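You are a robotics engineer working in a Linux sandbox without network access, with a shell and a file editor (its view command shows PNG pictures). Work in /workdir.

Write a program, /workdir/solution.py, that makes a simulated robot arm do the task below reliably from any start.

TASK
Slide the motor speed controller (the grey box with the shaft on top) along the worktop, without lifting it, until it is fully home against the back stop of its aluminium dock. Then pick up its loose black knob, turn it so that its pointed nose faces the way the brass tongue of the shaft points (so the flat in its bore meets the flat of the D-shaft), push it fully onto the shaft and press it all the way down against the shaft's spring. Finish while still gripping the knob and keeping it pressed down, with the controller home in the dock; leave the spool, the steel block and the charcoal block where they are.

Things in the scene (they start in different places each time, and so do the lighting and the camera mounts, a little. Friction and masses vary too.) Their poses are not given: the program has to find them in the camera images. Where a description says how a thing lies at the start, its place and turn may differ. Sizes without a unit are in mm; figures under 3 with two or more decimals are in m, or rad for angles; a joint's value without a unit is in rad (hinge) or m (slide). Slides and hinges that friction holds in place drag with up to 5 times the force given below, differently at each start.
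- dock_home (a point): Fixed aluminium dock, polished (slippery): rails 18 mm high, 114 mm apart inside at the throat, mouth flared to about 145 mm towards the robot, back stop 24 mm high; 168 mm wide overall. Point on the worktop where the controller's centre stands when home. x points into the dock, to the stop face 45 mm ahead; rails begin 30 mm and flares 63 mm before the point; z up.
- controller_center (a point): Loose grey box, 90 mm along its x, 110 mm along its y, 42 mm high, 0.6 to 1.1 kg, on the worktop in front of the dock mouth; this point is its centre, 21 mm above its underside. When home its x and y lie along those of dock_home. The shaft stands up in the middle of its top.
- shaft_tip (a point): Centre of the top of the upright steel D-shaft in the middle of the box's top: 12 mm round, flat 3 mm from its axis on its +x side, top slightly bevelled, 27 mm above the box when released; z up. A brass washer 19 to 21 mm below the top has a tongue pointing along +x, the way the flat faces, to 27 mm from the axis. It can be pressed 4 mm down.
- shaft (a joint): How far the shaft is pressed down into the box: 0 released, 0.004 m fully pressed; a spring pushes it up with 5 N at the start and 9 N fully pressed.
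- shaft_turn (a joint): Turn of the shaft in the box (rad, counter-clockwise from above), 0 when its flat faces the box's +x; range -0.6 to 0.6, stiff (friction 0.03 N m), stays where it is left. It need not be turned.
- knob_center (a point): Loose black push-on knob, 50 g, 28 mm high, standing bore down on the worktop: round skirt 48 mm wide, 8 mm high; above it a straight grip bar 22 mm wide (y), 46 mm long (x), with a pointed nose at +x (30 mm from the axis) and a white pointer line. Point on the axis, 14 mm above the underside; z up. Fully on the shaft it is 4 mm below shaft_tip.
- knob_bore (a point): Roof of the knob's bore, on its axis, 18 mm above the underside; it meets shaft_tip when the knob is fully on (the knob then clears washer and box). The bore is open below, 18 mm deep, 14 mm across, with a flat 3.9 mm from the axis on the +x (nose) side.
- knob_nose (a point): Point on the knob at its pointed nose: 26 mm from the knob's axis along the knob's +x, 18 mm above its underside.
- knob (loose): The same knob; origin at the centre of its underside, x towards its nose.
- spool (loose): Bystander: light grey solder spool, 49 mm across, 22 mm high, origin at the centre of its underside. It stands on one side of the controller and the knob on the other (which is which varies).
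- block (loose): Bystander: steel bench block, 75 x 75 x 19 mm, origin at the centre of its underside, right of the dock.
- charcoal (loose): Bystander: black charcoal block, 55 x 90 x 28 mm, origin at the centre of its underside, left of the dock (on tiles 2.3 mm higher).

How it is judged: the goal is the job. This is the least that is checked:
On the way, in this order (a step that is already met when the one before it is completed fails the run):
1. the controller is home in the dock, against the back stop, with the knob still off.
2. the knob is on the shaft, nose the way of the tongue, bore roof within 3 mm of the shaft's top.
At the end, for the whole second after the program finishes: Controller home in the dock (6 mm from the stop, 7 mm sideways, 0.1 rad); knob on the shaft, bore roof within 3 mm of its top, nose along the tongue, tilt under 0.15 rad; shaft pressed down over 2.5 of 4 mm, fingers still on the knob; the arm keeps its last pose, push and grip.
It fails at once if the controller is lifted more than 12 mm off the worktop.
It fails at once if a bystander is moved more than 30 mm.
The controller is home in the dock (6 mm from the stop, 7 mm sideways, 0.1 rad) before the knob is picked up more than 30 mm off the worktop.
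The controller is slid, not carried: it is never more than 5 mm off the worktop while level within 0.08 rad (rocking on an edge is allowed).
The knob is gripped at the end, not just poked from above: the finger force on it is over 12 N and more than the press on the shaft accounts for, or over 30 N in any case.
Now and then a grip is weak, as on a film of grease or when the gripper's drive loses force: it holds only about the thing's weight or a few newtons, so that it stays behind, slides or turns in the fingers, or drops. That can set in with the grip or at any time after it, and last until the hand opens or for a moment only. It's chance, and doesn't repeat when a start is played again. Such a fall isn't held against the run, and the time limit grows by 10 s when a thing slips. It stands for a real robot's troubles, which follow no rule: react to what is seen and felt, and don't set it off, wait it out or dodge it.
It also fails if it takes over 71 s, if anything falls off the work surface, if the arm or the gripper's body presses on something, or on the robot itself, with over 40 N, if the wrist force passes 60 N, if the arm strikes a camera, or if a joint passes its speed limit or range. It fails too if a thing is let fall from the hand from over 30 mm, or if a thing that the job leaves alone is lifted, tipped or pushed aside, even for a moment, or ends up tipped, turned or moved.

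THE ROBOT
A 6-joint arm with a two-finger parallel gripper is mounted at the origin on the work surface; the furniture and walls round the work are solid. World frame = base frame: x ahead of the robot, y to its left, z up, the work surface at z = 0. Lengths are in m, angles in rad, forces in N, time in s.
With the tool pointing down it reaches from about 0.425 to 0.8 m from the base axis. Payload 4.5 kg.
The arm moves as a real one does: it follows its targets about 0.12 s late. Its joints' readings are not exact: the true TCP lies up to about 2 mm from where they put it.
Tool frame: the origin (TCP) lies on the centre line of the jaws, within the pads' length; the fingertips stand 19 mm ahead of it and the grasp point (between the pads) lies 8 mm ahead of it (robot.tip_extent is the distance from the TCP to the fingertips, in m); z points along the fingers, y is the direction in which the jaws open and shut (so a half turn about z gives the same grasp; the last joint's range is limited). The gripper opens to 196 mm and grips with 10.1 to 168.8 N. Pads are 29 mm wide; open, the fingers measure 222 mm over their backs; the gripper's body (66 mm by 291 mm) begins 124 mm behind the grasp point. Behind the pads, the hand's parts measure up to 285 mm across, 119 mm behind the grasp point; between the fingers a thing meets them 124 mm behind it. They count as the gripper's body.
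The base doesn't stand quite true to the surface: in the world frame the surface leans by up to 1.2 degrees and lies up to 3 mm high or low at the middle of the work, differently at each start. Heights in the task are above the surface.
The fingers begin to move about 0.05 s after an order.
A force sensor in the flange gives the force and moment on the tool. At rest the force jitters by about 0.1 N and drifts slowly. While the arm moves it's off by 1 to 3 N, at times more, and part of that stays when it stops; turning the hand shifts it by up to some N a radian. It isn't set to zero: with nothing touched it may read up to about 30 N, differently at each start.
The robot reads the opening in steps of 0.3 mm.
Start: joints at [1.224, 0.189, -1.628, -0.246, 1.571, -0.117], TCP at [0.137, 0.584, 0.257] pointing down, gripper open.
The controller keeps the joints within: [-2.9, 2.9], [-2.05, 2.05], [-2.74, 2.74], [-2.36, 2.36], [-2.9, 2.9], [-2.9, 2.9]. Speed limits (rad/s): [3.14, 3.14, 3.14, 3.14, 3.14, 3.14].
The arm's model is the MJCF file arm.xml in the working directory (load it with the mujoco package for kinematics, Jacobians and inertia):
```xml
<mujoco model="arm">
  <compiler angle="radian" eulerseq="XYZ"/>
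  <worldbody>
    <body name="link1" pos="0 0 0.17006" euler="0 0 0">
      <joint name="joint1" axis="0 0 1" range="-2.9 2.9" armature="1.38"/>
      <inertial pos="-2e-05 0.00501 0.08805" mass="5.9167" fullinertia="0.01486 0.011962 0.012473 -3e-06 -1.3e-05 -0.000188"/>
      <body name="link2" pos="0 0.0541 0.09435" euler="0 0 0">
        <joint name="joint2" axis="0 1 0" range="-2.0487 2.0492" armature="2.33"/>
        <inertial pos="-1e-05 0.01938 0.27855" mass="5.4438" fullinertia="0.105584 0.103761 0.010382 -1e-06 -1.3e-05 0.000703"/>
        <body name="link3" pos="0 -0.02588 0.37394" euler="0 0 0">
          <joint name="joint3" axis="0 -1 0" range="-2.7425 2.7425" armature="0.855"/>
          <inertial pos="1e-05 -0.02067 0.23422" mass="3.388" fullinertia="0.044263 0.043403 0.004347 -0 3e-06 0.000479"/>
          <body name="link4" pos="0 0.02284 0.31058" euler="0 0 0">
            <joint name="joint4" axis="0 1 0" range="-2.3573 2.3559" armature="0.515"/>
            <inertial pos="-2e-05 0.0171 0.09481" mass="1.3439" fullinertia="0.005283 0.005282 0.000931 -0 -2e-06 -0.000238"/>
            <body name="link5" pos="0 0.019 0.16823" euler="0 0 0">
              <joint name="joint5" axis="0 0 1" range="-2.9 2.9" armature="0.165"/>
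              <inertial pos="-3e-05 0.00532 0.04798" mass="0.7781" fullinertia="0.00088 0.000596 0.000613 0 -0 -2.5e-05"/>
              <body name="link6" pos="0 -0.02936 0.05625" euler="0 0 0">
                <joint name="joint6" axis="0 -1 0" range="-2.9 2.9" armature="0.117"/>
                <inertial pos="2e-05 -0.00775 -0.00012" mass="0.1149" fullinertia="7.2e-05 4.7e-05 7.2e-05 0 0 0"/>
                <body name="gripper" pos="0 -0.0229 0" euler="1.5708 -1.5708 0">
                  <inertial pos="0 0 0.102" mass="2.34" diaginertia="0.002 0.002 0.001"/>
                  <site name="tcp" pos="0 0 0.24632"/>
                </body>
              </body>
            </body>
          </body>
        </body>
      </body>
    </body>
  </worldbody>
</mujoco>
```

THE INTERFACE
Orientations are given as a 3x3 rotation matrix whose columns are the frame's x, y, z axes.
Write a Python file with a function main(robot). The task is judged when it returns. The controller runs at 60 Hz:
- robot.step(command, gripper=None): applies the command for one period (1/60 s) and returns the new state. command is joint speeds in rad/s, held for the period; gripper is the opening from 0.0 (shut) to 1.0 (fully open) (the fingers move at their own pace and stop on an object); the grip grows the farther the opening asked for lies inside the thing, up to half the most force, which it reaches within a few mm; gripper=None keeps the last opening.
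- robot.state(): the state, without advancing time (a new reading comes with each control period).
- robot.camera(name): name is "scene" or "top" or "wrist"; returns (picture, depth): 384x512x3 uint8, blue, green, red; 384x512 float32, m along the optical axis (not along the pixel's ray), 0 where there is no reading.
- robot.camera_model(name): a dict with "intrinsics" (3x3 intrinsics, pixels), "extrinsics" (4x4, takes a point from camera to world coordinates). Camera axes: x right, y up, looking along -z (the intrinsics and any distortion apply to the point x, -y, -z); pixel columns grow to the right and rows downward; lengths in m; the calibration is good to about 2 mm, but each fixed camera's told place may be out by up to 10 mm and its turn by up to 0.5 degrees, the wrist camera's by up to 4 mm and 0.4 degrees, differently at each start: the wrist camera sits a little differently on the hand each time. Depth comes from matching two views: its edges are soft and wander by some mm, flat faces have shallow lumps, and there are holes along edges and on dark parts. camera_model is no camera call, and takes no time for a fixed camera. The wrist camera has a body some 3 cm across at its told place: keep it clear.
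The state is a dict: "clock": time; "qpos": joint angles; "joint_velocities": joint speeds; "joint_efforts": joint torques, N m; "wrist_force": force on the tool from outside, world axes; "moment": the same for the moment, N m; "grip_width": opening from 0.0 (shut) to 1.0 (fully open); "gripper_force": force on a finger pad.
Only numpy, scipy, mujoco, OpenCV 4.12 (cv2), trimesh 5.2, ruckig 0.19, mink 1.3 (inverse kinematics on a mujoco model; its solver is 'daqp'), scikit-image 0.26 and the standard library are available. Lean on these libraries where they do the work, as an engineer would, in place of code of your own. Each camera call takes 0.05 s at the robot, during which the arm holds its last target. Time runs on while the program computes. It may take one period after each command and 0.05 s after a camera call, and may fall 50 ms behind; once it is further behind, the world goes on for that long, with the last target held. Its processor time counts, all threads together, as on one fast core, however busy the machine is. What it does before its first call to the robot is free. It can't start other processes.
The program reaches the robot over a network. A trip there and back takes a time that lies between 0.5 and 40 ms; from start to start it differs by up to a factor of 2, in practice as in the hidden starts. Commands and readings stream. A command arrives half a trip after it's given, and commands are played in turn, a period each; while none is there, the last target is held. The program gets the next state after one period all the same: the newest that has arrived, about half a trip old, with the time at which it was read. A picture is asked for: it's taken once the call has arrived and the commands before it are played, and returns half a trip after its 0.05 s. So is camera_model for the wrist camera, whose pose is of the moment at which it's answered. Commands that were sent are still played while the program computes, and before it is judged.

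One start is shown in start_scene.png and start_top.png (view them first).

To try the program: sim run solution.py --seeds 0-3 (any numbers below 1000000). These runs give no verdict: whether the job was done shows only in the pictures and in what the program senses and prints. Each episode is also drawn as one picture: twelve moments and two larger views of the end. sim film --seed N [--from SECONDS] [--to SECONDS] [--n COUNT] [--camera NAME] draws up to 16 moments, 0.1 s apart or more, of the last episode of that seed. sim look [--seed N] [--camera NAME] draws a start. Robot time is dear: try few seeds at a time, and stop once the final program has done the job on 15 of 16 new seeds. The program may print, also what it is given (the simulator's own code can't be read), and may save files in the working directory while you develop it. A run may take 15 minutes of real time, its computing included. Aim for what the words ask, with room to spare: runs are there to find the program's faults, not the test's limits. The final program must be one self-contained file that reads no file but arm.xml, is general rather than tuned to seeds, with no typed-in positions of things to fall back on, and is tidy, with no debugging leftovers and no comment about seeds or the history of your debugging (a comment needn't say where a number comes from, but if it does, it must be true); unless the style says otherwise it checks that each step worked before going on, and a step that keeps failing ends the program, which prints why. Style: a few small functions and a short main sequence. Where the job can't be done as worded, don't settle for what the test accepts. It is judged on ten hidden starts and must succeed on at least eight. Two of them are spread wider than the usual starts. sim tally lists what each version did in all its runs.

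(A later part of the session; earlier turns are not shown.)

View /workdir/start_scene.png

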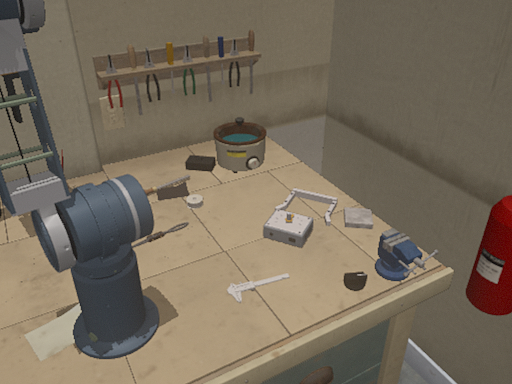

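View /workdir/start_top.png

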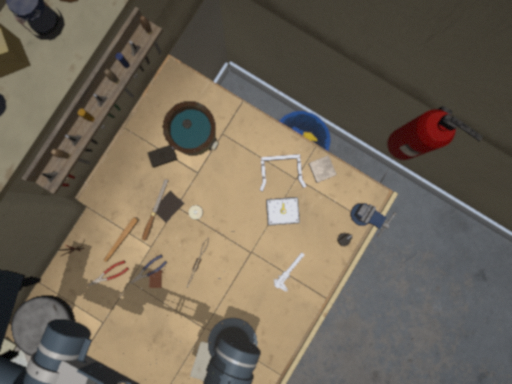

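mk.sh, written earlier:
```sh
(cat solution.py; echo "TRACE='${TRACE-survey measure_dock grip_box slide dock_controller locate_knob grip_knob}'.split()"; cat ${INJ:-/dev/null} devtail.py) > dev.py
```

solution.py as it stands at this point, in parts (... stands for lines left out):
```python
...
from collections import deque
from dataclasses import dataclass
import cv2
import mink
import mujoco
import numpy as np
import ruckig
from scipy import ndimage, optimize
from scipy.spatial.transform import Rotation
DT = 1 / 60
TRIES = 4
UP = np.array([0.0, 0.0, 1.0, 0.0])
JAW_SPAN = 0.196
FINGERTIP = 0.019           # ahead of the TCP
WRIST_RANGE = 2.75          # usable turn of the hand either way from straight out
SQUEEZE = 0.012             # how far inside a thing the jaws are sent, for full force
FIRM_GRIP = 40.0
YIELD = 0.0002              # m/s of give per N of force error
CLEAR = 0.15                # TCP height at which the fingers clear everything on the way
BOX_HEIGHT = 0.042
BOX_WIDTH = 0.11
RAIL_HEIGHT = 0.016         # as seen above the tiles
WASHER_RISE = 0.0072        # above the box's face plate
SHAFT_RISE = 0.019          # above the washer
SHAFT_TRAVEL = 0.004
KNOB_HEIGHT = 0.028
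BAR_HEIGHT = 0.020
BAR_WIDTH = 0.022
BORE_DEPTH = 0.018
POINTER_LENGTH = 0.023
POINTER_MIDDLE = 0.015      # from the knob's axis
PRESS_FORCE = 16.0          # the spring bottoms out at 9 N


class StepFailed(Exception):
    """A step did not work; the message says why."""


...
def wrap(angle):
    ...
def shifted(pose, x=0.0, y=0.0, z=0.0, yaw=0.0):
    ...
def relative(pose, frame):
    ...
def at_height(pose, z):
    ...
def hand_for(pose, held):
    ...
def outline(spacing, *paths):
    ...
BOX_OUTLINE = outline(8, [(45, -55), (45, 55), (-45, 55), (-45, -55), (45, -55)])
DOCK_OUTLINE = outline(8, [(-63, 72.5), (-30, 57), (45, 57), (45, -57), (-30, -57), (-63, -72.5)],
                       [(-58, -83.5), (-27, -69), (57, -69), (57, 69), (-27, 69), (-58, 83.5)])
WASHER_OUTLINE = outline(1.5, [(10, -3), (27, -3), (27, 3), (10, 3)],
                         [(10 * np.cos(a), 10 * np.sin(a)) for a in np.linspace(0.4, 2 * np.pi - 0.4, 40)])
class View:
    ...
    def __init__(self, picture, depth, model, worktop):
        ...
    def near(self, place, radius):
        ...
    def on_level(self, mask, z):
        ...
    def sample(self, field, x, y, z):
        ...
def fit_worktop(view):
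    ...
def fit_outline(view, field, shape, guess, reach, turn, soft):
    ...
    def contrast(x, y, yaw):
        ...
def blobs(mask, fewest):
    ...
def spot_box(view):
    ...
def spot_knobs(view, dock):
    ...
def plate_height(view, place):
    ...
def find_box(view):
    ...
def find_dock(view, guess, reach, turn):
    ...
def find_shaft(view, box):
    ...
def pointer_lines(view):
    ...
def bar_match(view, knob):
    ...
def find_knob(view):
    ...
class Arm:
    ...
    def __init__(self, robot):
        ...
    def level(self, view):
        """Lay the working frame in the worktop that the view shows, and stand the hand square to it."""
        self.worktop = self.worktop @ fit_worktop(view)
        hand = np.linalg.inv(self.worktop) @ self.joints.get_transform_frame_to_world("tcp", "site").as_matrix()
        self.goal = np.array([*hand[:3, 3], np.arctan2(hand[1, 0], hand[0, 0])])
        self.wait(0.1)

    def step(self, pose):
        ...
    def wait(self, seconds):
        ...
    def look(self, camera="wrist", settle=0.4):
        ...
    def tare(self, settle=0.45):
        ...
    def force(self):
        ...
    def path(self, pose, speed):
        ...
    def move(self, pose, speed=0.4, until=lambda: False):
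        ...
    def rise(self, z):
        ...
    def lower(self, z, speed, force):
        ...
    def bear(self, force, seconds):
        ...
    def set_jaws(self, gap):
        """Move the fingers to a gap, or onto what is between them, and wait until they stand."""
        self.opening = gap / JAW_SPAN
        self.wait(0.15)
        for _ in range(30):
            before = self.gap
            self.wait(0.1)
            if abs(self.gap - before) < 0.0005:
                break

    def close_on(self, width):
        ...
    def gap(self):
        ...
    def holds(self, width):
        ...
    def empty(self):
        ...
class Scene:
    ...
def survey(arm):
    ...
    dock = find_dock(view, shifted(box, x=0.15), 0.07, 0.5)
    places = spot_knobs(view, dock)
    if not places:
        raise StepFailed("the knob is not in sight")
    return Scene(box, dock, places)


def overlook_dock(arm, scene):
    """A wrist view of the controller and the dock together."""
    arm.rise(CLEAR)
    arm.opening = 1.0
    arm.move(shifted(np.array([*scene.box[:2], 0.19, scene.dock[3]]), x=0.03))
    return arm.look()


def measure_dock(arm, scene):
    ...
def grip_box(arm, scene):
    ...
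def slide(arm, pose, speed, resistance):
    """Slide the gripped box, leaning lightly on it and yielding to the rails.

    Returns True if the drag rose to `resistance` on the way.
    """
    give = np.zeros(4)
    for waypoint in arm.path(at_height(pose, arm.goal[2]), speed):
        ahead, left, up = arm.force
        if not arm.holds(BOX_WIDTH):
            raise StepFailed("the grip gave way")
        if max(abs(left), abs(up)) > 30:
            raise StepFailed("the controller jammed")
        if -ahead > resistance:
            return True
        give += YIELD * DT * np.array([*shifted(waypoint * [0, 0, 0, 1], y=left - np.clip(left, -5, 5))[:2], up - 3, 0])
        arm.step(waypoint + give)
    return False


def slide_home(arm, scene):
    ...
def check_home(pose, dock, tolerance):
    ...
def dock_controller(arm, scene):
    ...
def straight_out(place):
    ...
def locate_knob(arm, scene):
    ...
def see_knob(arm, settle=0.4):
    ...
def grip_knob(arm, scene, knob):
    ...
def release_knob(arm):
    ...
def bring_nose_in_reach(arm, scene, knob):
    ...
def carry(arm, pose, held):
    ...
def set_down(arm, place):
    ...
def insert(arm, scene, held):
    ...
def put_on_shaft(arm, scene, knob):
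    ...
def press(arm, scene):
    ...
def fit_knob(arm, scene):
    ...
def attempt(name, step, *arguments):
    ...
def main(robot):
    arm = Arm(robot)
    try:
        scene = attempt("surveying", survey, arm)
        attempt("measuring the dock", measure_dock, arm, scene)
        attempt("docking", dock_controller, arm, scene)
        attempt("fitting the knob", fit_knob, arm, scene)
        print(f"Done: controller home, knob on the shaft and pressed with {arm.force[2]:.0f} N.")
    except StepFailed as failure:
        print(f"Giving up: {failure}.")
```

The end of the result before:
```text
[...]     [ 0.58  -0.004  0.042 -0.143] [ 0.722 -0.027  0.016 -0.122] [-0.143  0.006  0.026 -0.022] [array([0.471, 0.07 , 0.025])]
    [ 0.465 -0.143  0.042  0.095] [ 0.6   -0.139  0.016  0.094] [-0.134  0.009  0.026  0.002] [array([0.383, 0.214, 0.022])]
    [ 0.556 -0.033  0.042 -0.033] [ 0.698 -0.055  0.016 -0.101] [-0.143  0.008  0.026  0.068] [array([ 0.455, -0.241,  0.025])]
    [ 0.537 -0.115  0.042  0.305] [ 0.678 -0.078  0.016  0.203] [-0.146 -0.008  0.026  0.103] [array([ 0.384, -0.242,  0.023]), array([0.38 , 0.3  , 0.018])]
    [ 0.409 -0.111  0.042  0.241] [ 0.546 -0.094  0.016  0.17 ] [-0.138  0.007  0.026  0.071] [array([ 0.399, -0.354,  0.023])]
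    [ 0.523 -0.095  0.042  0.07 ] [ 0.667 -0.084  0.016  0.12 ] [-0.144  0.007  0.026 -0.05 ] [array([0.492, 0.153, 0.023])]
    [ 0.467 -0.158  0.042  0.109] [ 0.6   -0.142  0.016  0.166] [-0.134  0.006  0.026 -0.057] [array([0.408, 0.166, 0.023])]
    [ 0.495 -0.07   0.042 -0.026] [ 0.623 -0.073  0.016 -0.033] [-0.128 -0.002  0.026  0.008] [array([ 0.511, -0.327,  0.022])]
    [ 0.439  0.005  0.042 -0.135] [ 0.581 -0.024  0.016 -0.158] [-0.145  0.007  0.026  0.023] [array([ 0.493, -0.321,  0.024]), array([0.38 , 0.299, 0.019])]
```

```bash
cd /workdir; python - <<'E'
s=open('solution.py').read()
s=s.replace('''def overlook_dock(''','''def swing_round(arm, place):
    """Go half way round to a place, drawn in from the wall yet not too near the base."""
    bearing = (np.arctan2(arm.goal[1], arm.goal[0]) + np.arctan2(place[1], place[0])) / 2
    arm.move(np.array([0.48 * np.cos(bearing), 0.48 * np.sin(bearing), arm.goal[2], bearing]), 0.5)


def overlook_dock(''')
s=s.replace('''        attempt("measuring the dock"''','''        swing_round(arm, scene.box)
        attempt("measuring the dock"''')
open('solution.py','w').write(s)
E
for k in 1 2 3; do cat > inj.py <<E
_st0=Arm.step;_D={'n':0,'shaft':None}
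_po=put_on_shaft
def put_on_shaft(arm,scene,knob):
    _D['shaft']=scene.shaft;_po(arm,scene,knob)
def _st(self,pose):
    if _D['shaft'] is not None and _D['n']==0 and pose[2]>.08 and np.hypot(*(pose-_D['shaft'])[:2])<[0,.17,.043,.004][$k] and ($k<3 or pose[2]<.098): _D['n']=1
    o=self.opening
    if 0<_D['n']<18: _D['n']+=1;self.opening=.13
    _st0(self,pose);self.opening=o
Arm.step=_st
E
INJ=inj.py TRACE=locate_knob sh mk.sh; cp dev.py dev$k.py; done
sim run dev1.py --seeds 121 | grep -v drawn;sim run dev2.py --seeds 114 | grep -v drawn; sim run dev3.py --seeds 123
```

```text
seed 121: ran (51.88 s, 0.57 s of it while the program computed)
  peaks (forces smoothed over 0.04 s; joint_speed as a share of its limit): {'wrist_N': 22.96, 'joint_speed': 0.42}
  printed:
       home [ 0.9745 -0.2778]
       15.2 locate_knob [ 0.4002 -0.3222  0.0256  0.0348]
    the grip is only 24 N over 22 mm
    fitting the knob: the knob slipped in the fingers
       25.5 locate_knob [ 0.3999 -0.3169  0.0258  0.0316]
    fitting the knob: the knob slipped out of the fingers
       36.6 locate_knob [ 0.4268 -0.2817  0.0256 -0.316 ]
       insert stop -2.2 [-0.7365  0.9018  4.4947]
       home [ 2.1661 -0.3278]
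       END above plate 32.2 vs dock [ 2.1661 -0.3278 56.0089  0.1509] vs shaft [ 1.1763 -0.8564  5.8022  0.0014] [-3.8948  2.8011 15.8854] 84.4000896345824
    Done: controller home, knob on the shaft and pressed with 16 N.
    data/r_214941350.pkl
       weak spells [(np.float64(20.4), np.float64(20.5)), (np.float64(21.2), np.float64(23.8))]
1 run
seed 114: ran (39.29 s, 0.74 s of it while the program computed)
  peaks (forces smoothed over 0.04 s; joint_speed as a share of its limit): {'wrist_N': 25.56, 'joint_speed': 0.4}
  printed:
       home [ 0.6754 -0.0554]
       15.3 locate_knob [ 0.3492 -0.3071  0.026  -0.6333]
    the grip is only 23 N over 22 mm
    fitting the knob: the knob slipped in the fingers
       26.0 locate_knob [ 0.5282 -0.0136  0.0675 -0.3303]
       insert stop -2.0 [-0.9407 -0.1726  4.2959]
       home [1.6199 0.4853]
       END above plate 32.1 vs dock [ 1.6199  0.4853 56.0575 -0.2205] vs shaft [1.4685 0.3597 5.8737 0.0016] [-4.5535 -1.1514 15.8884] 84.39981535077095
    Done: controller home, knob on the shaft and pressed with 16 N.
    data/r_214997399.pkl
       weak spells [(np.float64(20.3), np.float64(20.4))]
1 run
seed 123: ran (36.18 s, 0.66 s of it while the program computed)
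  peaks (forces smoothed over 0.04 s; joint_speed as a share of its limit): {'wrist_N': 24.33, 'joint_speed': 0.43}
  printed:
       home [-0.0409  0.1041]
       15.1 locate_knob [ 0.4651  0.0633  0.0255 -0.0454]
       insert stop 17.6 [-0.1393 -1.6263  5.3353]
    fitting the knob: the knob does not go onto the shaft
       27.8 locate_knob [ 0.716  -0.0366  0.077  -0.6509]
       home [1.6337 2.0008]
       END above plate 32.3 vs dock [ 1.6337  2.0008 56.9197 -0.5168] vs shaft [ 1.1001  1.3826  6.1636 -0.0181] [-13.8424 -11.9177  16.4636] 86.19246787970681
    Done: controller home, knob on the shaft and pressed with 16 N.
    data/r_215047540.pkl
       weak spells []
seed 123 drawn, picture: /workdir/pics/film_59_123.png
1 run
```

```bash
cd /workdir; python - <<'E'
import pickle,numpy as np
np.set_printoptions(precision=1,suppress=True,linewidth=200)
for f,a,b in [('data/r_214997399.pkl',20.0,21.4),('data/r_214941350.pkl',20.1,22),('data/r_214656600.pkl',19.6,20.3)]:
    L=pickle.load(open(f,'rb'))['log'];L=L[(L[:,0]>a)&(L[:,0]<b)][::2];print(f);print(L[:,8]*1e3);print(L[:,9]);print(L[:,7])
E
```

View /workdir/pics/film_59_123.png

```text
data/r_214997399.pkl
[24.8 21.6 21.6 21.6 21.6 21.6 21.6 21.6 22.  22.  22.  23.4 27.9 31.1 32.5 33.2 33.5 33.9 33.9 33.9 33.9 33.9 30.4 25.1 21.6 21.6 21.6 21.6 21.6 21.6 21.6 21.6 21.6 21.6 21.6 21.6 21.6 21.6 21.6
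 21.6]
[ 0.  84.4 84.4 84.4 84.4 84.4 84.4 47.4 25.3 21.8 21.   0.   0.   0.   0.   0.   0.   0.   0.   0.   0.   0.   0.   0.  84.4 84.4 84.4 84.4 84.4 84.4 84.4 84.4 84.4 84.4 84.4 84.4 84.4 84.4 84.4
 84.4]
[-0.6 -0.5 -1.2 -1.2 -1.1 -1.3 -1.1 -1.  -0.9 -0.9 -0.8 -0.4 -0.3 -0.3 -0.5 -0.3 -0.5 -0.6 -0.6 -0.7 -0.6 -0.6 -0.6 -0.6 -0.4 -0.5 -0.5 -0.4 -0.4 -0.4 -0.5 -0.5 -0.6 -1.2 -2.  -2.2 -2.2 -1.9 -1.6
 -1.1]
data/r_214941350.pkl
[24.8 21.6 21.6 21.6 21.6 21.6 21.6 21.6 22.  22.  22.  23.4 27.9 31.1 32.5 33.2 33.5 33.9 33.9 33.9 33.9 33.9 30.4 25.1 21.6 21.6 21.6 21.6 21.6 21.6 22.  22.  22.  22.  22.  22.  22.  22.  22.
 22.  22.  22.  22.  22.  22.  22.  22.  22.  22.  22.  22.  22.  22.  22. ]
[ 0.  84.4 84.4 84.4 84.4 84.4 84.4 32.8 25.  23.4 23.1  0.   0.   0.   0.   0.   0.   0.   0.   0.   0.   0.   0.   0.  84.4 84.4 84.4 84.4 84.4 84.4  3.6  1.5  1.2  1.1  1.1  1.1  1.1  1.1  1.1
  1.1  1.1  1.1  1.1  1.1  1.1  1.1  1.1  1.1  1.1  1.1  1.1  1.1  1.1  1.1]
[-0.2 -0.3 -0.5 -0.5 -0.6 -0.5 -0.5 -0.4 -0.6 -0.6 -0.5 -0.   0.1  0.1 -0.  -0.1 -0.2 -0.2 -0.1 -0.2 -0.2 -0.2 -0.3 -0.3  0.  -0.1 -0.1 -0.3 -0.3 -0.4  0.4 -0.1 -0.1 -0.3 -0.7 -1.4 -1.9 -1.7 -2.
 -0.8  0.6  1.2  1.2  0.5 -0.  -0.6 -0.4 -0.5 -0.6 -0.5 -0.6 -0.6 -0.6 -0.4]
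data/r_214656600.pkl
[39.8 36.3 31.1 24.8 21.6 21.6 21.6 21.6 21.6 22.  22.  22.  22.  22.  23.4 27.9 33.5 36.7 38.4 39.1 39.4]
[ 0.8  0.7  1.3  0.7 84.4 84.4 84.4 84.4 84.6 28.6 19.3 17.6 17.2 17.1  0.   0.   0.   0.   0.   0.   0. ]
[ 1.7  1.5  1.8  2.3  0.8  0.1 -0.3 -0.6 -0.6 -0.7 -0.8 -0.9 -0.8 -0.5 -0.4 -0.4 -0.5 -0.3 -0.4 -0.4 -0.7]
```

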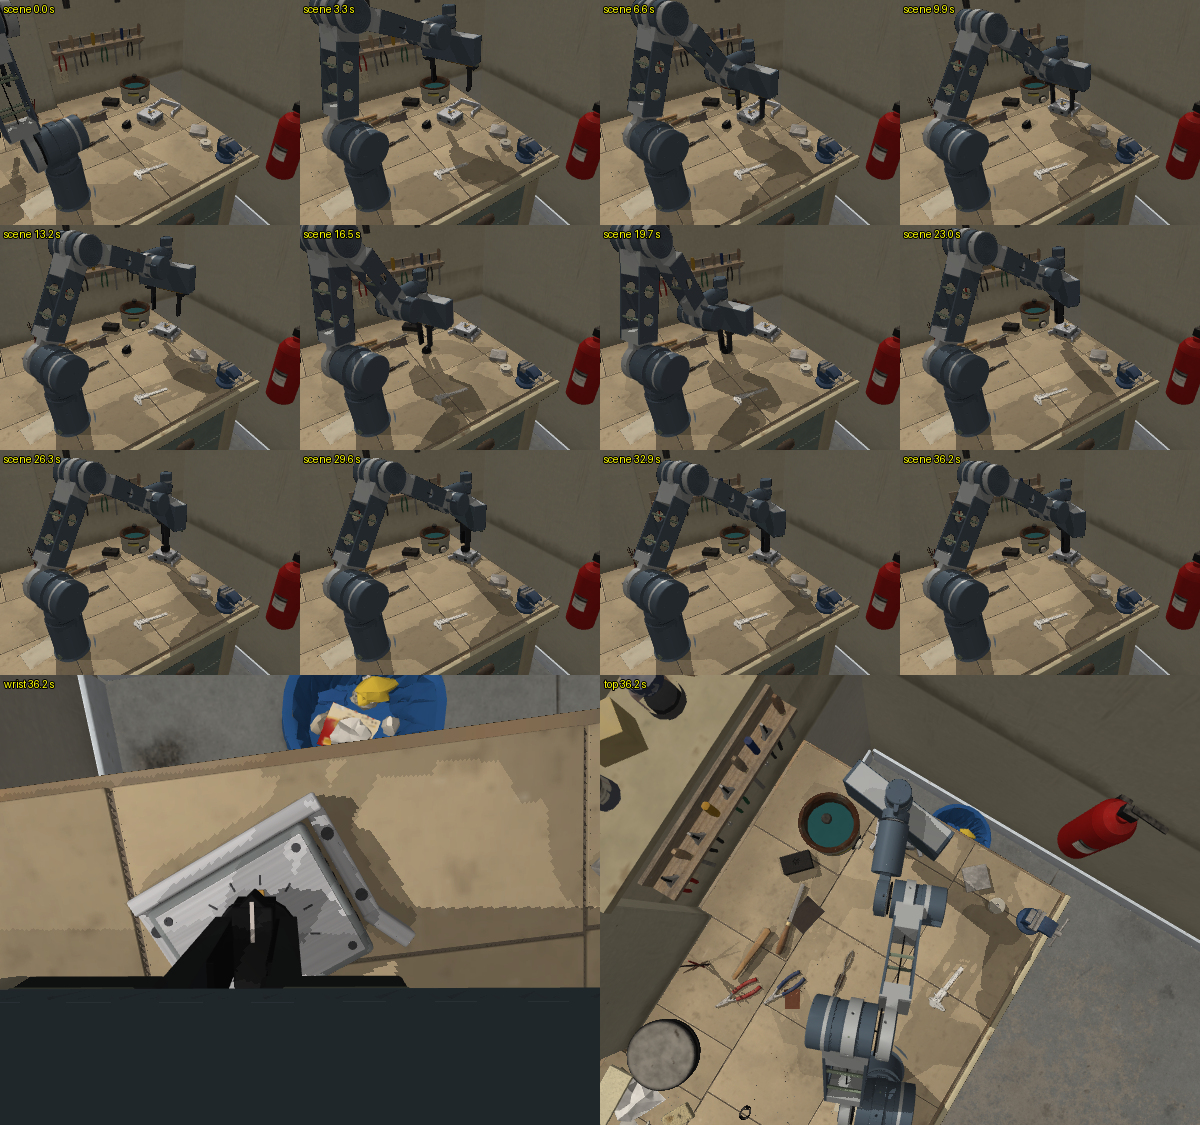

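```bash
cd /workdir; python - <<'E'
s=open('solution.py').read()
def rep(a,b):
    global s
    assert s.count(a)==1,a
    s=s.replace(a,b)
rep('''        give += YIELD * DT * np.array([*shifted(waypoint * [0, 0, 0, 1], y=left - np.clip(left, -5, 5))[:2], up - 3, 0])
        arm.step(waypoint + give)
''','''        give += YIELD * DT * np.array([0, left - np.clip(left, -5, 5), up - LEAN_FORCE])
        arm.step(shifted(waypoint, *give))
''')
rep("give = np.zeros(4)","give = np.zeros(3)")
rep("PRESS_FORCE = 16.0 ","LEAN_FORCE = 3.0            # keeps the sliding box on the worktop\nPRESS_FORCE = 16.0 ")
rep("TRIES = 4","TRIES = 5")
rep("        self.wait(0.1)\n\n    def step","        self.wait(0.1)\n\n    def step")
open('solution.py','w').write(s)
E
awk 'length>120{print FILENAME": "FNR}' solution.py; wc -l solution.py; sed -n '1,45p;235,620p' solution.py; INJ=inj1.py TRACE= sh mk.sh; sim run dev.py --seeds 127 | grep -v drawn
```

```text
685 solution.py
"""Slide the speed controller into its dock, then fit its knob and hold it pressed.

Poses are arrays (x, y, z, yaw) in a frame levelled to the worktop; a thing's z is its top.
The top camera finds things roughly, the wrist camera exactly, and every contact is felt.
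"""
from collections import deque
from dataclasses import dataclass

import cv2
import mink
import mujoco
import numpy as np
import ruckig
from scipy import ndimage, optimize
from scipy.spatial.transform import Rotation

DT = 1 / 60
TRIES = 5
UP = np.array([0.0, 0.0, 1.0, 0.0])

JAW_SPAN = 0.196
FINGERTIP = 0.019           # ahead of the TCP
WRIST_RANGE = 2.75          # usable turn of the hand either way from straight out
SQUEEZE = 0.012             # how far inside a thing the jaws are sent, for full force
FIRM_GRIP = 40.0
YIELD = 0.0002              # m/s of give per N of force error
CLEAR = 0.15                # TCP height at which the fingers clear everything on the way

BOX_HEIGHT = 0.042
BOX_WIDTH = 0.11
RAIL_HEIGHT = 0.016         # as seen above the tiles
WASHER_RISE = 0.0072        # above the box's face plate
SHAFT_RISE = 0.019          # above the washer
SHAFT_TRAVEL = 0.004
KNOB_HEIGHT = 0.028
BAR_HEIGHT = 0.020
BAR_WIDTH = 0.022
BORE_DEPTH = 0.018
POINTER_LENGTH = 0.023
POINTER_MIDDLE = 0.015      # from the knob's axis
LEAN_FORCE = 3.0            # keeps the sliding box on the worktop
PRESS_FORCE = 16.0          # the spring bottoms out at 9 N


class StepFailed(Exception):


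def pointer_lines(view):
    """Poses, one for either direction, of level bright lines of the pointer's size on a dark ground."""
    ground = cv2.morphologyEx(view.grey, cv2.MORPH_OPEN, np.ones((9, 9)))
    cover = (view.grey - ground) / (cv2.dilate(view.grey, np.ones((3, 3))) - ground + 1)
    for blob in blobs(view.grey > 1.7 * ground + 25, 25):
        line = cv2.dilate(blob.astype(np.uint8), np.ones((3, 3))) > 0
        heights = view.height[cv2.dilate(blob.astype(np.uint8), np.ones((5, 5))) > 0]
        heights = heights[np.isfinite(heights)]
        if len(heights) < 25:
            continue
        low, z, high = np.percentile(heights, [25, 50, 75])
        points = view.on_level(line, z)
        spread, axes = np.linalg.eigh(np.cov(points.T, aweights=cover[line]))
        width, length = np.sqrt(12 * np.abs(spread))
        if z > 0.015 and high - low < 0.004 and width < 0.005 and abs(length - POINTER_LENGTH) < 0.004:
            middle = np.average(points, axis=0, weights=cover[line])
            for x, y in (axes[:, 1], -axes[:, 1]):
                yield np.array([*middle, z, np.arctan2(y, x)])


def bar_match(view, knob):
    """How well the depth fits a knob at this pose, up to 1: level along its bar and not beside it."""
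    points = view.points[view.near(knob, 0.04) & (view.height < knob[2] + 0.01)]
    x, y, z, _ = relative(np.pad(points, ((0, 0), (0, 1))), knob)
    level, along = np.abs(z) < 0.004, np.abs(x) < 0.019
    bar, beside = along & (np.abs(y) < 0.007), along & (np.abs(y) > 0.015)
    return np.sum(level & bar) / max(bar.sum(), 50) - np.sum(level & beside) / max(beside.sum(), 50)


def find_knob(view):
    """The upright knob, from the white pointer line on its black bar; None if there is none."""
    knobs = [shifted(line, x=-POINTER_MIDDLE) for line in pointer_lines(view)]
    matches = [bar_match(view, knob) for knob in knobs]
    return knobs[np.argmax(matches)] if max(matches, default=0) > 0.6 else None


# ---------------------------------------------------------------- moving and feeling

class Arm:
    """Moves the hand, pointing straight at the worktop, through poses in the worktop frame."""

    def __init__(self, robot):
        model = mujoco.MjModel.from_xml_path("arm.xml")
        self.robot = robot
        self.joints = mink.Configuration(model)
        self.task = mink.FrameTask("tcp", "site", position_cost=1.0, orientation_cost=1.0)
        self.limits = [mink.ConfigurationLimit(model),
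                       mink.VelocityLimit(model, {model.joint(i).name: 2.5 for i in range(model.njnt)})]
        self.state = robot.state()
        self.joints.update(self.state["qpos"])
        self.readings = deque([self.state["wrist_force"]], maxlen=15)
        self.zero = self.readings[0]
        self.opening = None
        self.worktop = np.eye(4)
        self.goal = None

    def level(self, view):
        """Lay the working frame in the worktop that the view shows, and stand the hand square to it."""
        self.worktop = self.worktop @ fit_worktop(view)
        hand = np.linalg.inv(self.worktop) @ self.joints.get_transform_frame_to_world("tcp", "site").as_matrix()
        self.goal = np.array([*hand[:3, 3], np.arctan2(hand[1, 0], hand[0, 0])])
        self.wait(0.1)

    def step(self, pose):
        hand = np.eye(4)
        hand[:3, :3] = Rotation.from_euler("xz", [np.pi, pose[3]]).as_matrix()
        hand[:3, 3] = pose[:3]
        self.task.set_target(mink.SE3.from_matrix(self.worktop @ hand))
        speeds = mink.solve_ik(self.joints, [self.task], DT, "daqp", damping=1e-9, limits=self.limits)
        self.joints.integrate_inplace(speeds, DT)
        self.goal = np.array(pose)
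        self.state = self.robot.step(speeds, self.opening)
        self.readings.append(self.state["wrist_force"])

    def wait(self, seconds):
        for _ in range(round(seconds / DT)):
            self.step(self.goal)

    def look(self, camera="wrist", settle=0.4):
        self.wait(settle)
        return View(*self.robot.camera(camera), self.robot.camera_model(camera), self.worktop)

    def tare(self, settle=0.45):
        self.wait(settle)
        self.zero = np.mean(self.readings, axis=0)

    @property
    def force(self):
        """The force on the hand since the last tare: ahead, to the left and up."""
        force = self.worktop[:3, :3].T @ (np.mean(list(self.readings)[-2:], axis=0) - self.zero)
        return relative(np.append(force, 0), self.goal * [0, 0, 0, 1])[:3]

    def path(self, pose, speed):
        """The poses, one a period, of a smooth straight move from the present goal."""
        plan, trajectory = ruckig.InputParameter(4), ruckig.Trajectory(4)
        plan.current_position, plan.target_position = list(self.goal), list(pose)
        plan.max_velocity = [speed] * 3 + [min(1.8, 6 * speed)]
        plan.max_acceleration = [1.0] * 3 + [5.0]
        plan.max_jerk = [8.0] * 3 + [40.0]
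        plan.synchronization = ruckig.Synchronization.Phase
        ruckig.Ruckig(4).calculate(plan, trajectory)
        for time in np.arange(DT, trajectory.duration + DT, DT):
            yield np.array(trajectory.at_time(min(time, trajectory.duration))[0])

    def move(self, pose, speed=0.4, until=lambda: False):
        """Move straight to a pose; True if `until` cut the move short."""
        for waypoint in self.path(pose, speed):
            self.step(waypoint)
            if until():
                return True
        return False

    def rise(self, z):
        if z > self.goal[2]:
            self.move(at_height(self.goal, z), 0.2)

    def lower(self, z, speed, force):
        """Go down to z; True if the hand met that much resistance first."""
        return self.move(at_height(self.goal, z), speed, until=lambda: self.force[2] > force)

    def bear(self, force, seconds):
        """Creep up or down so as to press down with the given force."""
        for _ in range(round(seconds / DT)):
            self.step(self.goal + UP * DT * np.clip(YIELD * (self.force[2] - force), -0.005, 0.005))

    def set_jaws(self, gap):
        """Move the fingers to a gap, or onto what is between them, and wait until they stand."""
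        self.opening = gap / JAW_SPAN
        self.wait(0.15)
        for _ in range(30):
            before = self.gap
            self.wait(0.1)
            if abs(self.gap - before) < 0.0005:
                break

    def close_on(self, width):
        """Grip a thing of this width; a weak grip is opened and taken again."""
        for _ in range(TRIES):
            self.set_jaws(width - SQUEEZE)
            self.wait(0.1)
            if self.holds(width):
                return
            print(f"the grip is only {self.state['gripper_force']:.0f} N over {self.gap * 1000:.0f} mm")
            self.set_jaws(width + SQUEEZE)
        raise StepFailed("no firm grip")

    @property
    def gap(self):
        return self.state["grip_width"] * JAW_SPAN

    def holds(self, width):
        return abs(self.gap - width) < 0.004 and self.state["gripper_force"] > FIRM_GRIP

    def empty(self):
        """Whether the fingers have closed as far as they were told to, on nothing."""
        return self.gap < self.opening * JAW_SPAN + 0.004


# ---------------------------------------------------------------- the controller

@dataclass
class Scene:
    """What is known so far."""
    box: np.ndarray
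    dock: np.ndarray
    knob_places: list           # where to look for the knob, the likeliest first
    shaft: np.ndarray = None
    jaw_offset: float = 0.0     # how far to the left the wrist camera sees a thing centred in the jaws


def survey(arm):
    """Rough places of the controller, the dock and the knob, from the top camera."""
    arm.level(View(*arm.robot.camera("top"), arm.robot.camera_model("top"), arm.worktop))
    view = arm.look("top", settle=0)
    box = spot_box(view)
    dock = find_dock(view, shifted(box, x=0.15), 0.07, 0.5)
    places = spot_knobs(view, dock)
    if not places:
        raise StepFailed("the knob is not in sight")
    return Scene(box, dock, places)


def swing_round(arm, place):
    """Go half way round to a place, drawn in from the wall yet not too near the base."""
    bearing = (np.arctan2(arm.goal[1], arm.goal[0]) + np.arctan2(place[1], place[0])) / 2
    arm.move(np.array([0.48 * np.cos(bearing), 0.48 * np.sin(bearing), arm.goal[2], bearing]), 0.5)


def overlook_dock(arm, scene):
    """A wrist view of the controller and the dock together."""
    arm.rise(CLEAR)
    arm.opening = 1.0
    arm.move(shifted(np.array([*scene.box[:2], 0.19, scene.dock[3]]), x=0.03))
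    return arm.look()


def measure_dock(arm, scene):
    arm.level(overlook_dock(arm, scene))
    scene.dock = find_dock(arm.look(settle=0.3), scene.dock, 0.025, 0.1)


def grip_box(arm, scene):
    """Grip the controller's sides above the height of the rails; returns its pose in the hand."""
    grasp = shifted(scene.box, y=-scene.jaw_offset, z=FINGERTIP - 0.014)
    arm.opening = (BOX_WIDTH + 0.03) / JAW_SPAN
    arm.move(grasp + 0.025 * UP)
    arm.tare()
    if arm.lower(grasp[2], 0.04, 8):
        raise StepFailed("the fingers met something beside the controller")
    arm.close_on(BOX_WIDTH)
    held = relative(find_shaft(arm.look(settle=0), scene.box), arm.goal) * [1, 1, 0, 0]
    scene.jaw_offset = held[1]
    return held


def slide(arm, pose, speed, resistance):
    """Slide the gripped box, leaning lightly on it and yielding to the rails.

    Returns True if the drag rose to `resistance` on the way.
    """
    give = np.zeros(3)
    for waypoint in arm.path(at_height(pose, arm.goal[2]), speed):
        ahead, left, up = arm.force
        if not arm.holds(BOX_WIDTH):
            raise StepFailed("the grip gave way")
        if max(abs(left), abs(up)) > 30:
            raise StepFailed("the controller jammed")
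        if -ahead > resistance:
            return True
        give += YIELD * DT * np.array([0, left - np.clip(left, -5, 5), up - LEAN_FORCE])
        arm.step(shifted(waypoint, *give))
    return False


def slide_home(arm, scene):
    """Line the controller up with the dock's mouth, then slide it in until the stop is felt."""
    held = grip_box(arm, scene)
    mouth = max(relative(scene.box, scene.dock)[0], -0.12)
    for x in (mouth, max(mouth, -0.006)):
        if slide(arm, hand_for(shifted(scene.dock, x=x), held), 0.05, 25):
            raise StepFailed("the controller jammed")
    drag = np.clip(-arm.force[0], 5, 15)
    if not slide(arm, shifted(arm.goal, x=0.014), 0.006, drag + 8):
        raise StepFailed("the back stop was not felt")


def check_home(pose, dock, tolerance):
    x, y = relative(pose, dock)[:2]
    if x < -tolerance or abs(y) > tolerance + 0.002:
        raise StepFailed(f"the controller is {-x * 1000:.0f} mm short of home and {y * 1000:.0f} mm aside")


def dock_controller(arm, scene):
    """Slide the controller home, let go, and see that it is there."""
    scene.box = find_box(overlook_dock(arm, scene))
    try:
        slide_home(arm, scene)
    finally:
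        arm.set_jaws(BOX_WIDTH + 0.03)
    arm.rise(CLEAR)
    scene.shaft = find_shaft(arm.look(), scene.dock)
    check_home(scene.shaft, scene.dock, 0.003)


# ---------------------------------------------------------------- the knob

def straight_out(place):
    """The hand's yaw over a place with the last joint near the middle of its range."""
    return np.arctan2(place[1], place[0]) - 0.14


def locate_knob(arm, scene):
    arm.rise(CLEAR)
    arm.opening = 0.09 / JAW_SPAN
    for place in scene.knob_places:
        yaw = np.clip(arm.goal[3], straight_out(place) - WRIST_RANGE, straight_out(place) + WRIST_RANGE)
        arm.move(np.array([*place[:2], CLEAR, yaw]))
        knob = find_knob(arm.look())
        if knob is not None:
            return knob
    raise StepFailed("no upright knob is in sight")


def see_knob(arm, settle=0.4):
    """The view, and the pose of the knob that should be right under the hand."""
    view = arm.look(settle=settle)
    knob = find_knob(view)
    if knob is None or np.hypot(*(knob - arm.goal)[:2]) > 0.025:
        raise StepFailed("the knob is not upright under the hand")
    return view, knob


def grip_knob(arm, scene, knob):
    """Feel for the skirt with the fingertips, then close on the bar just above it."""
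    arm.opening = (BAR_WIDTH + 0.018) / JAW_SPAN
    arm.move(at_height(knob, arm.goal[2]))
    arm.move(knob + (FINGERTIP + 0.012) * UP, 0.2)
    _, seen = see_knob(arm)
    arm.tare(0.1)
    grasp = shifted(np.append(seen[:3], knob[3]), y=-scene.jaw_offset, z=FINGERTIP - BAR_HEIGHT)
    arm.move(at_height(grasp, arm.goal[2]), 0.1)
    if arm.lower(grasp[2] + 0.006, 0.03, 6) or not arm.lower(grasp[2] - 0.009, 0.007, 3.5):
        raise StepFailed("the fingertips missed the knob's skirt")
    arm.move(arm.goal + 0.002 * UP, 0.03)
    arm.wait(0.1)
    arm.close_on(BAR_WIDTH)


def release_knob(arm):
    arm.set_jaws(BAR_WIDTH + 0.018)
    arm.rise(CLEAR)


def bring_nose_in_reach(arm, scene, knob):
    """The knob's pose with a yaw that the wrist can take; one that faces the base is twisted first."""
    for _ in range(TRIES):
        straight = straight_out(knob)
        turn = wrap(knob[3] - straight)
        if abs(turn) < WRIST_RANGE:
            return np.append(knob[:3], straight + turn)
        grip_knob(arm, scene, np.append(knob[:3], straight + wrap(turn + np.pi)))
        arm.move(shifted(arm.goal, yaw=-np.sign(turn)), 0.2)
        release_knob(arm)
        knob = locate_knob(arm, scene)
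    raise StepFailed("the knob's nose stays out of the wrist's reach")


def carry(arm, pose, held):
    """Bring the knob to a pose; returns the view from there and the knob's pose in the hand."""
    if arm.move(hand_for(pose, held), 0.25, until=arm.empty):
        raise StepFailed("the knob slipped out of the fingers")
    view, knob = see_knob(arm)
    now = relative(knob, arm.goal)
    if np.linalg.norm((now - held)[:3]) > 0.0025:
        raise StepFailed("the knob slipped in the fingers")
    return view, now


def set_down(arm, place):
    """Stand a badly held knob where it was picked up."""
    if not arm.move(np.append(place[:2], arm.goal[2:]), 0.2, until=arm.empty):
        arm.move(at_height(arm.goal, min(arm.goal[2], place[2] + 0.022)), 0.15)
        arm.tare()
        arm.lower(place[2] - 0.008, 0.015, 4)


def insert(arm, scene, held):
    """Lower the bore over the shaft; if it catches on the top, try a ring of nearby spots."""
    start = arm.goal
    seat = hand_for(scene.shaft + (KNOB_HEIGHT - BORE_DEPTH) * UP, held)
    ring = [(0.0014 * np.cos(a), 0.0014 * np.sin(a)) for a in np.pi / 3 * np.array([0, 3, 1, 4, 2, 5])]
    arm.tare(0)
    for x, y in [(0, 0), *ring]:
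        mouth = shifted(seat, x, y, BORE_DEPTH + 0.003)
        arm.rise(mouth[2])
        arm.move(at_height(mouth, arm.goal[2]), 0.1)
        if arm.lower(mouth[2], 0.025, 6) or arm.empty():
            break
        arm.lower(seat[2] - 0.003, 0.014, 4)
        if arm.goal[2] < seat[2] + 0.003:
            return
    arm.rise(start[2])
    raise StepFailed("the knob does not go onto the shaft")


def put_on_shaft(arm, scene, knob):
    """Take the gripped knob from where it stands to the shaft, and onto it.

    The shaft is measured on the way, by the same camera at the same yaw as the held knob,
    so that the error in the camera's mount cancels.
    """
    over = KNOB_HEIGHT + 0.016
    try:
        held = relative(see_knob(arm, settle=0)[1], arm.goal)
        carry(arm, np.append(knob[:3] + [0, 0, 0.012], arm.goal[3]), held)
        if not arm.holds(BAR_WIDTH):
            raise StepFailed("the grip gave way")
        arm.rise(scene.shaft[2] + over - held[2])
        view, held = carry(arm, shifted(scene.shaft, x=-0.04, z=over), held)
        scene.shaft = find_shaft(view, scene.dock)
        _, held = carry(arm, shifted(scene.shaft, z=over), held)
        insert(arm, scene, held)
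    except StepFailed:
        if not arm.empty():
seed 127: ran (41.31 s, 0.64 s of it while the program computed)
  peaks (forces smoothed over 0.04 s; joint_speed as a share of its limit): {'wrist_N': 24.18, 'joint_speed': 0.57}
  printed:
       home [-0.8884  0.9999]
       insert stop 14.4 [-0.0334  0.343   4.0845]
       insert stop -1.5 [-2.6935 -1.1288  4.6163]
       home [-0.2655  1.6661]
       END above plate 32.5 vs dock [-0.2655  1.6661 57.7559  0.203 ] vs shaft [1.1359 0.9102 6.4247 0.0008] [-5.7798  1.7806 15.7957] 84.3988537369296
    Done: controller home, knob on the shaft and pressed with 16 N.
    data/r_215120005.pkl
       weak spells []
1 run
```

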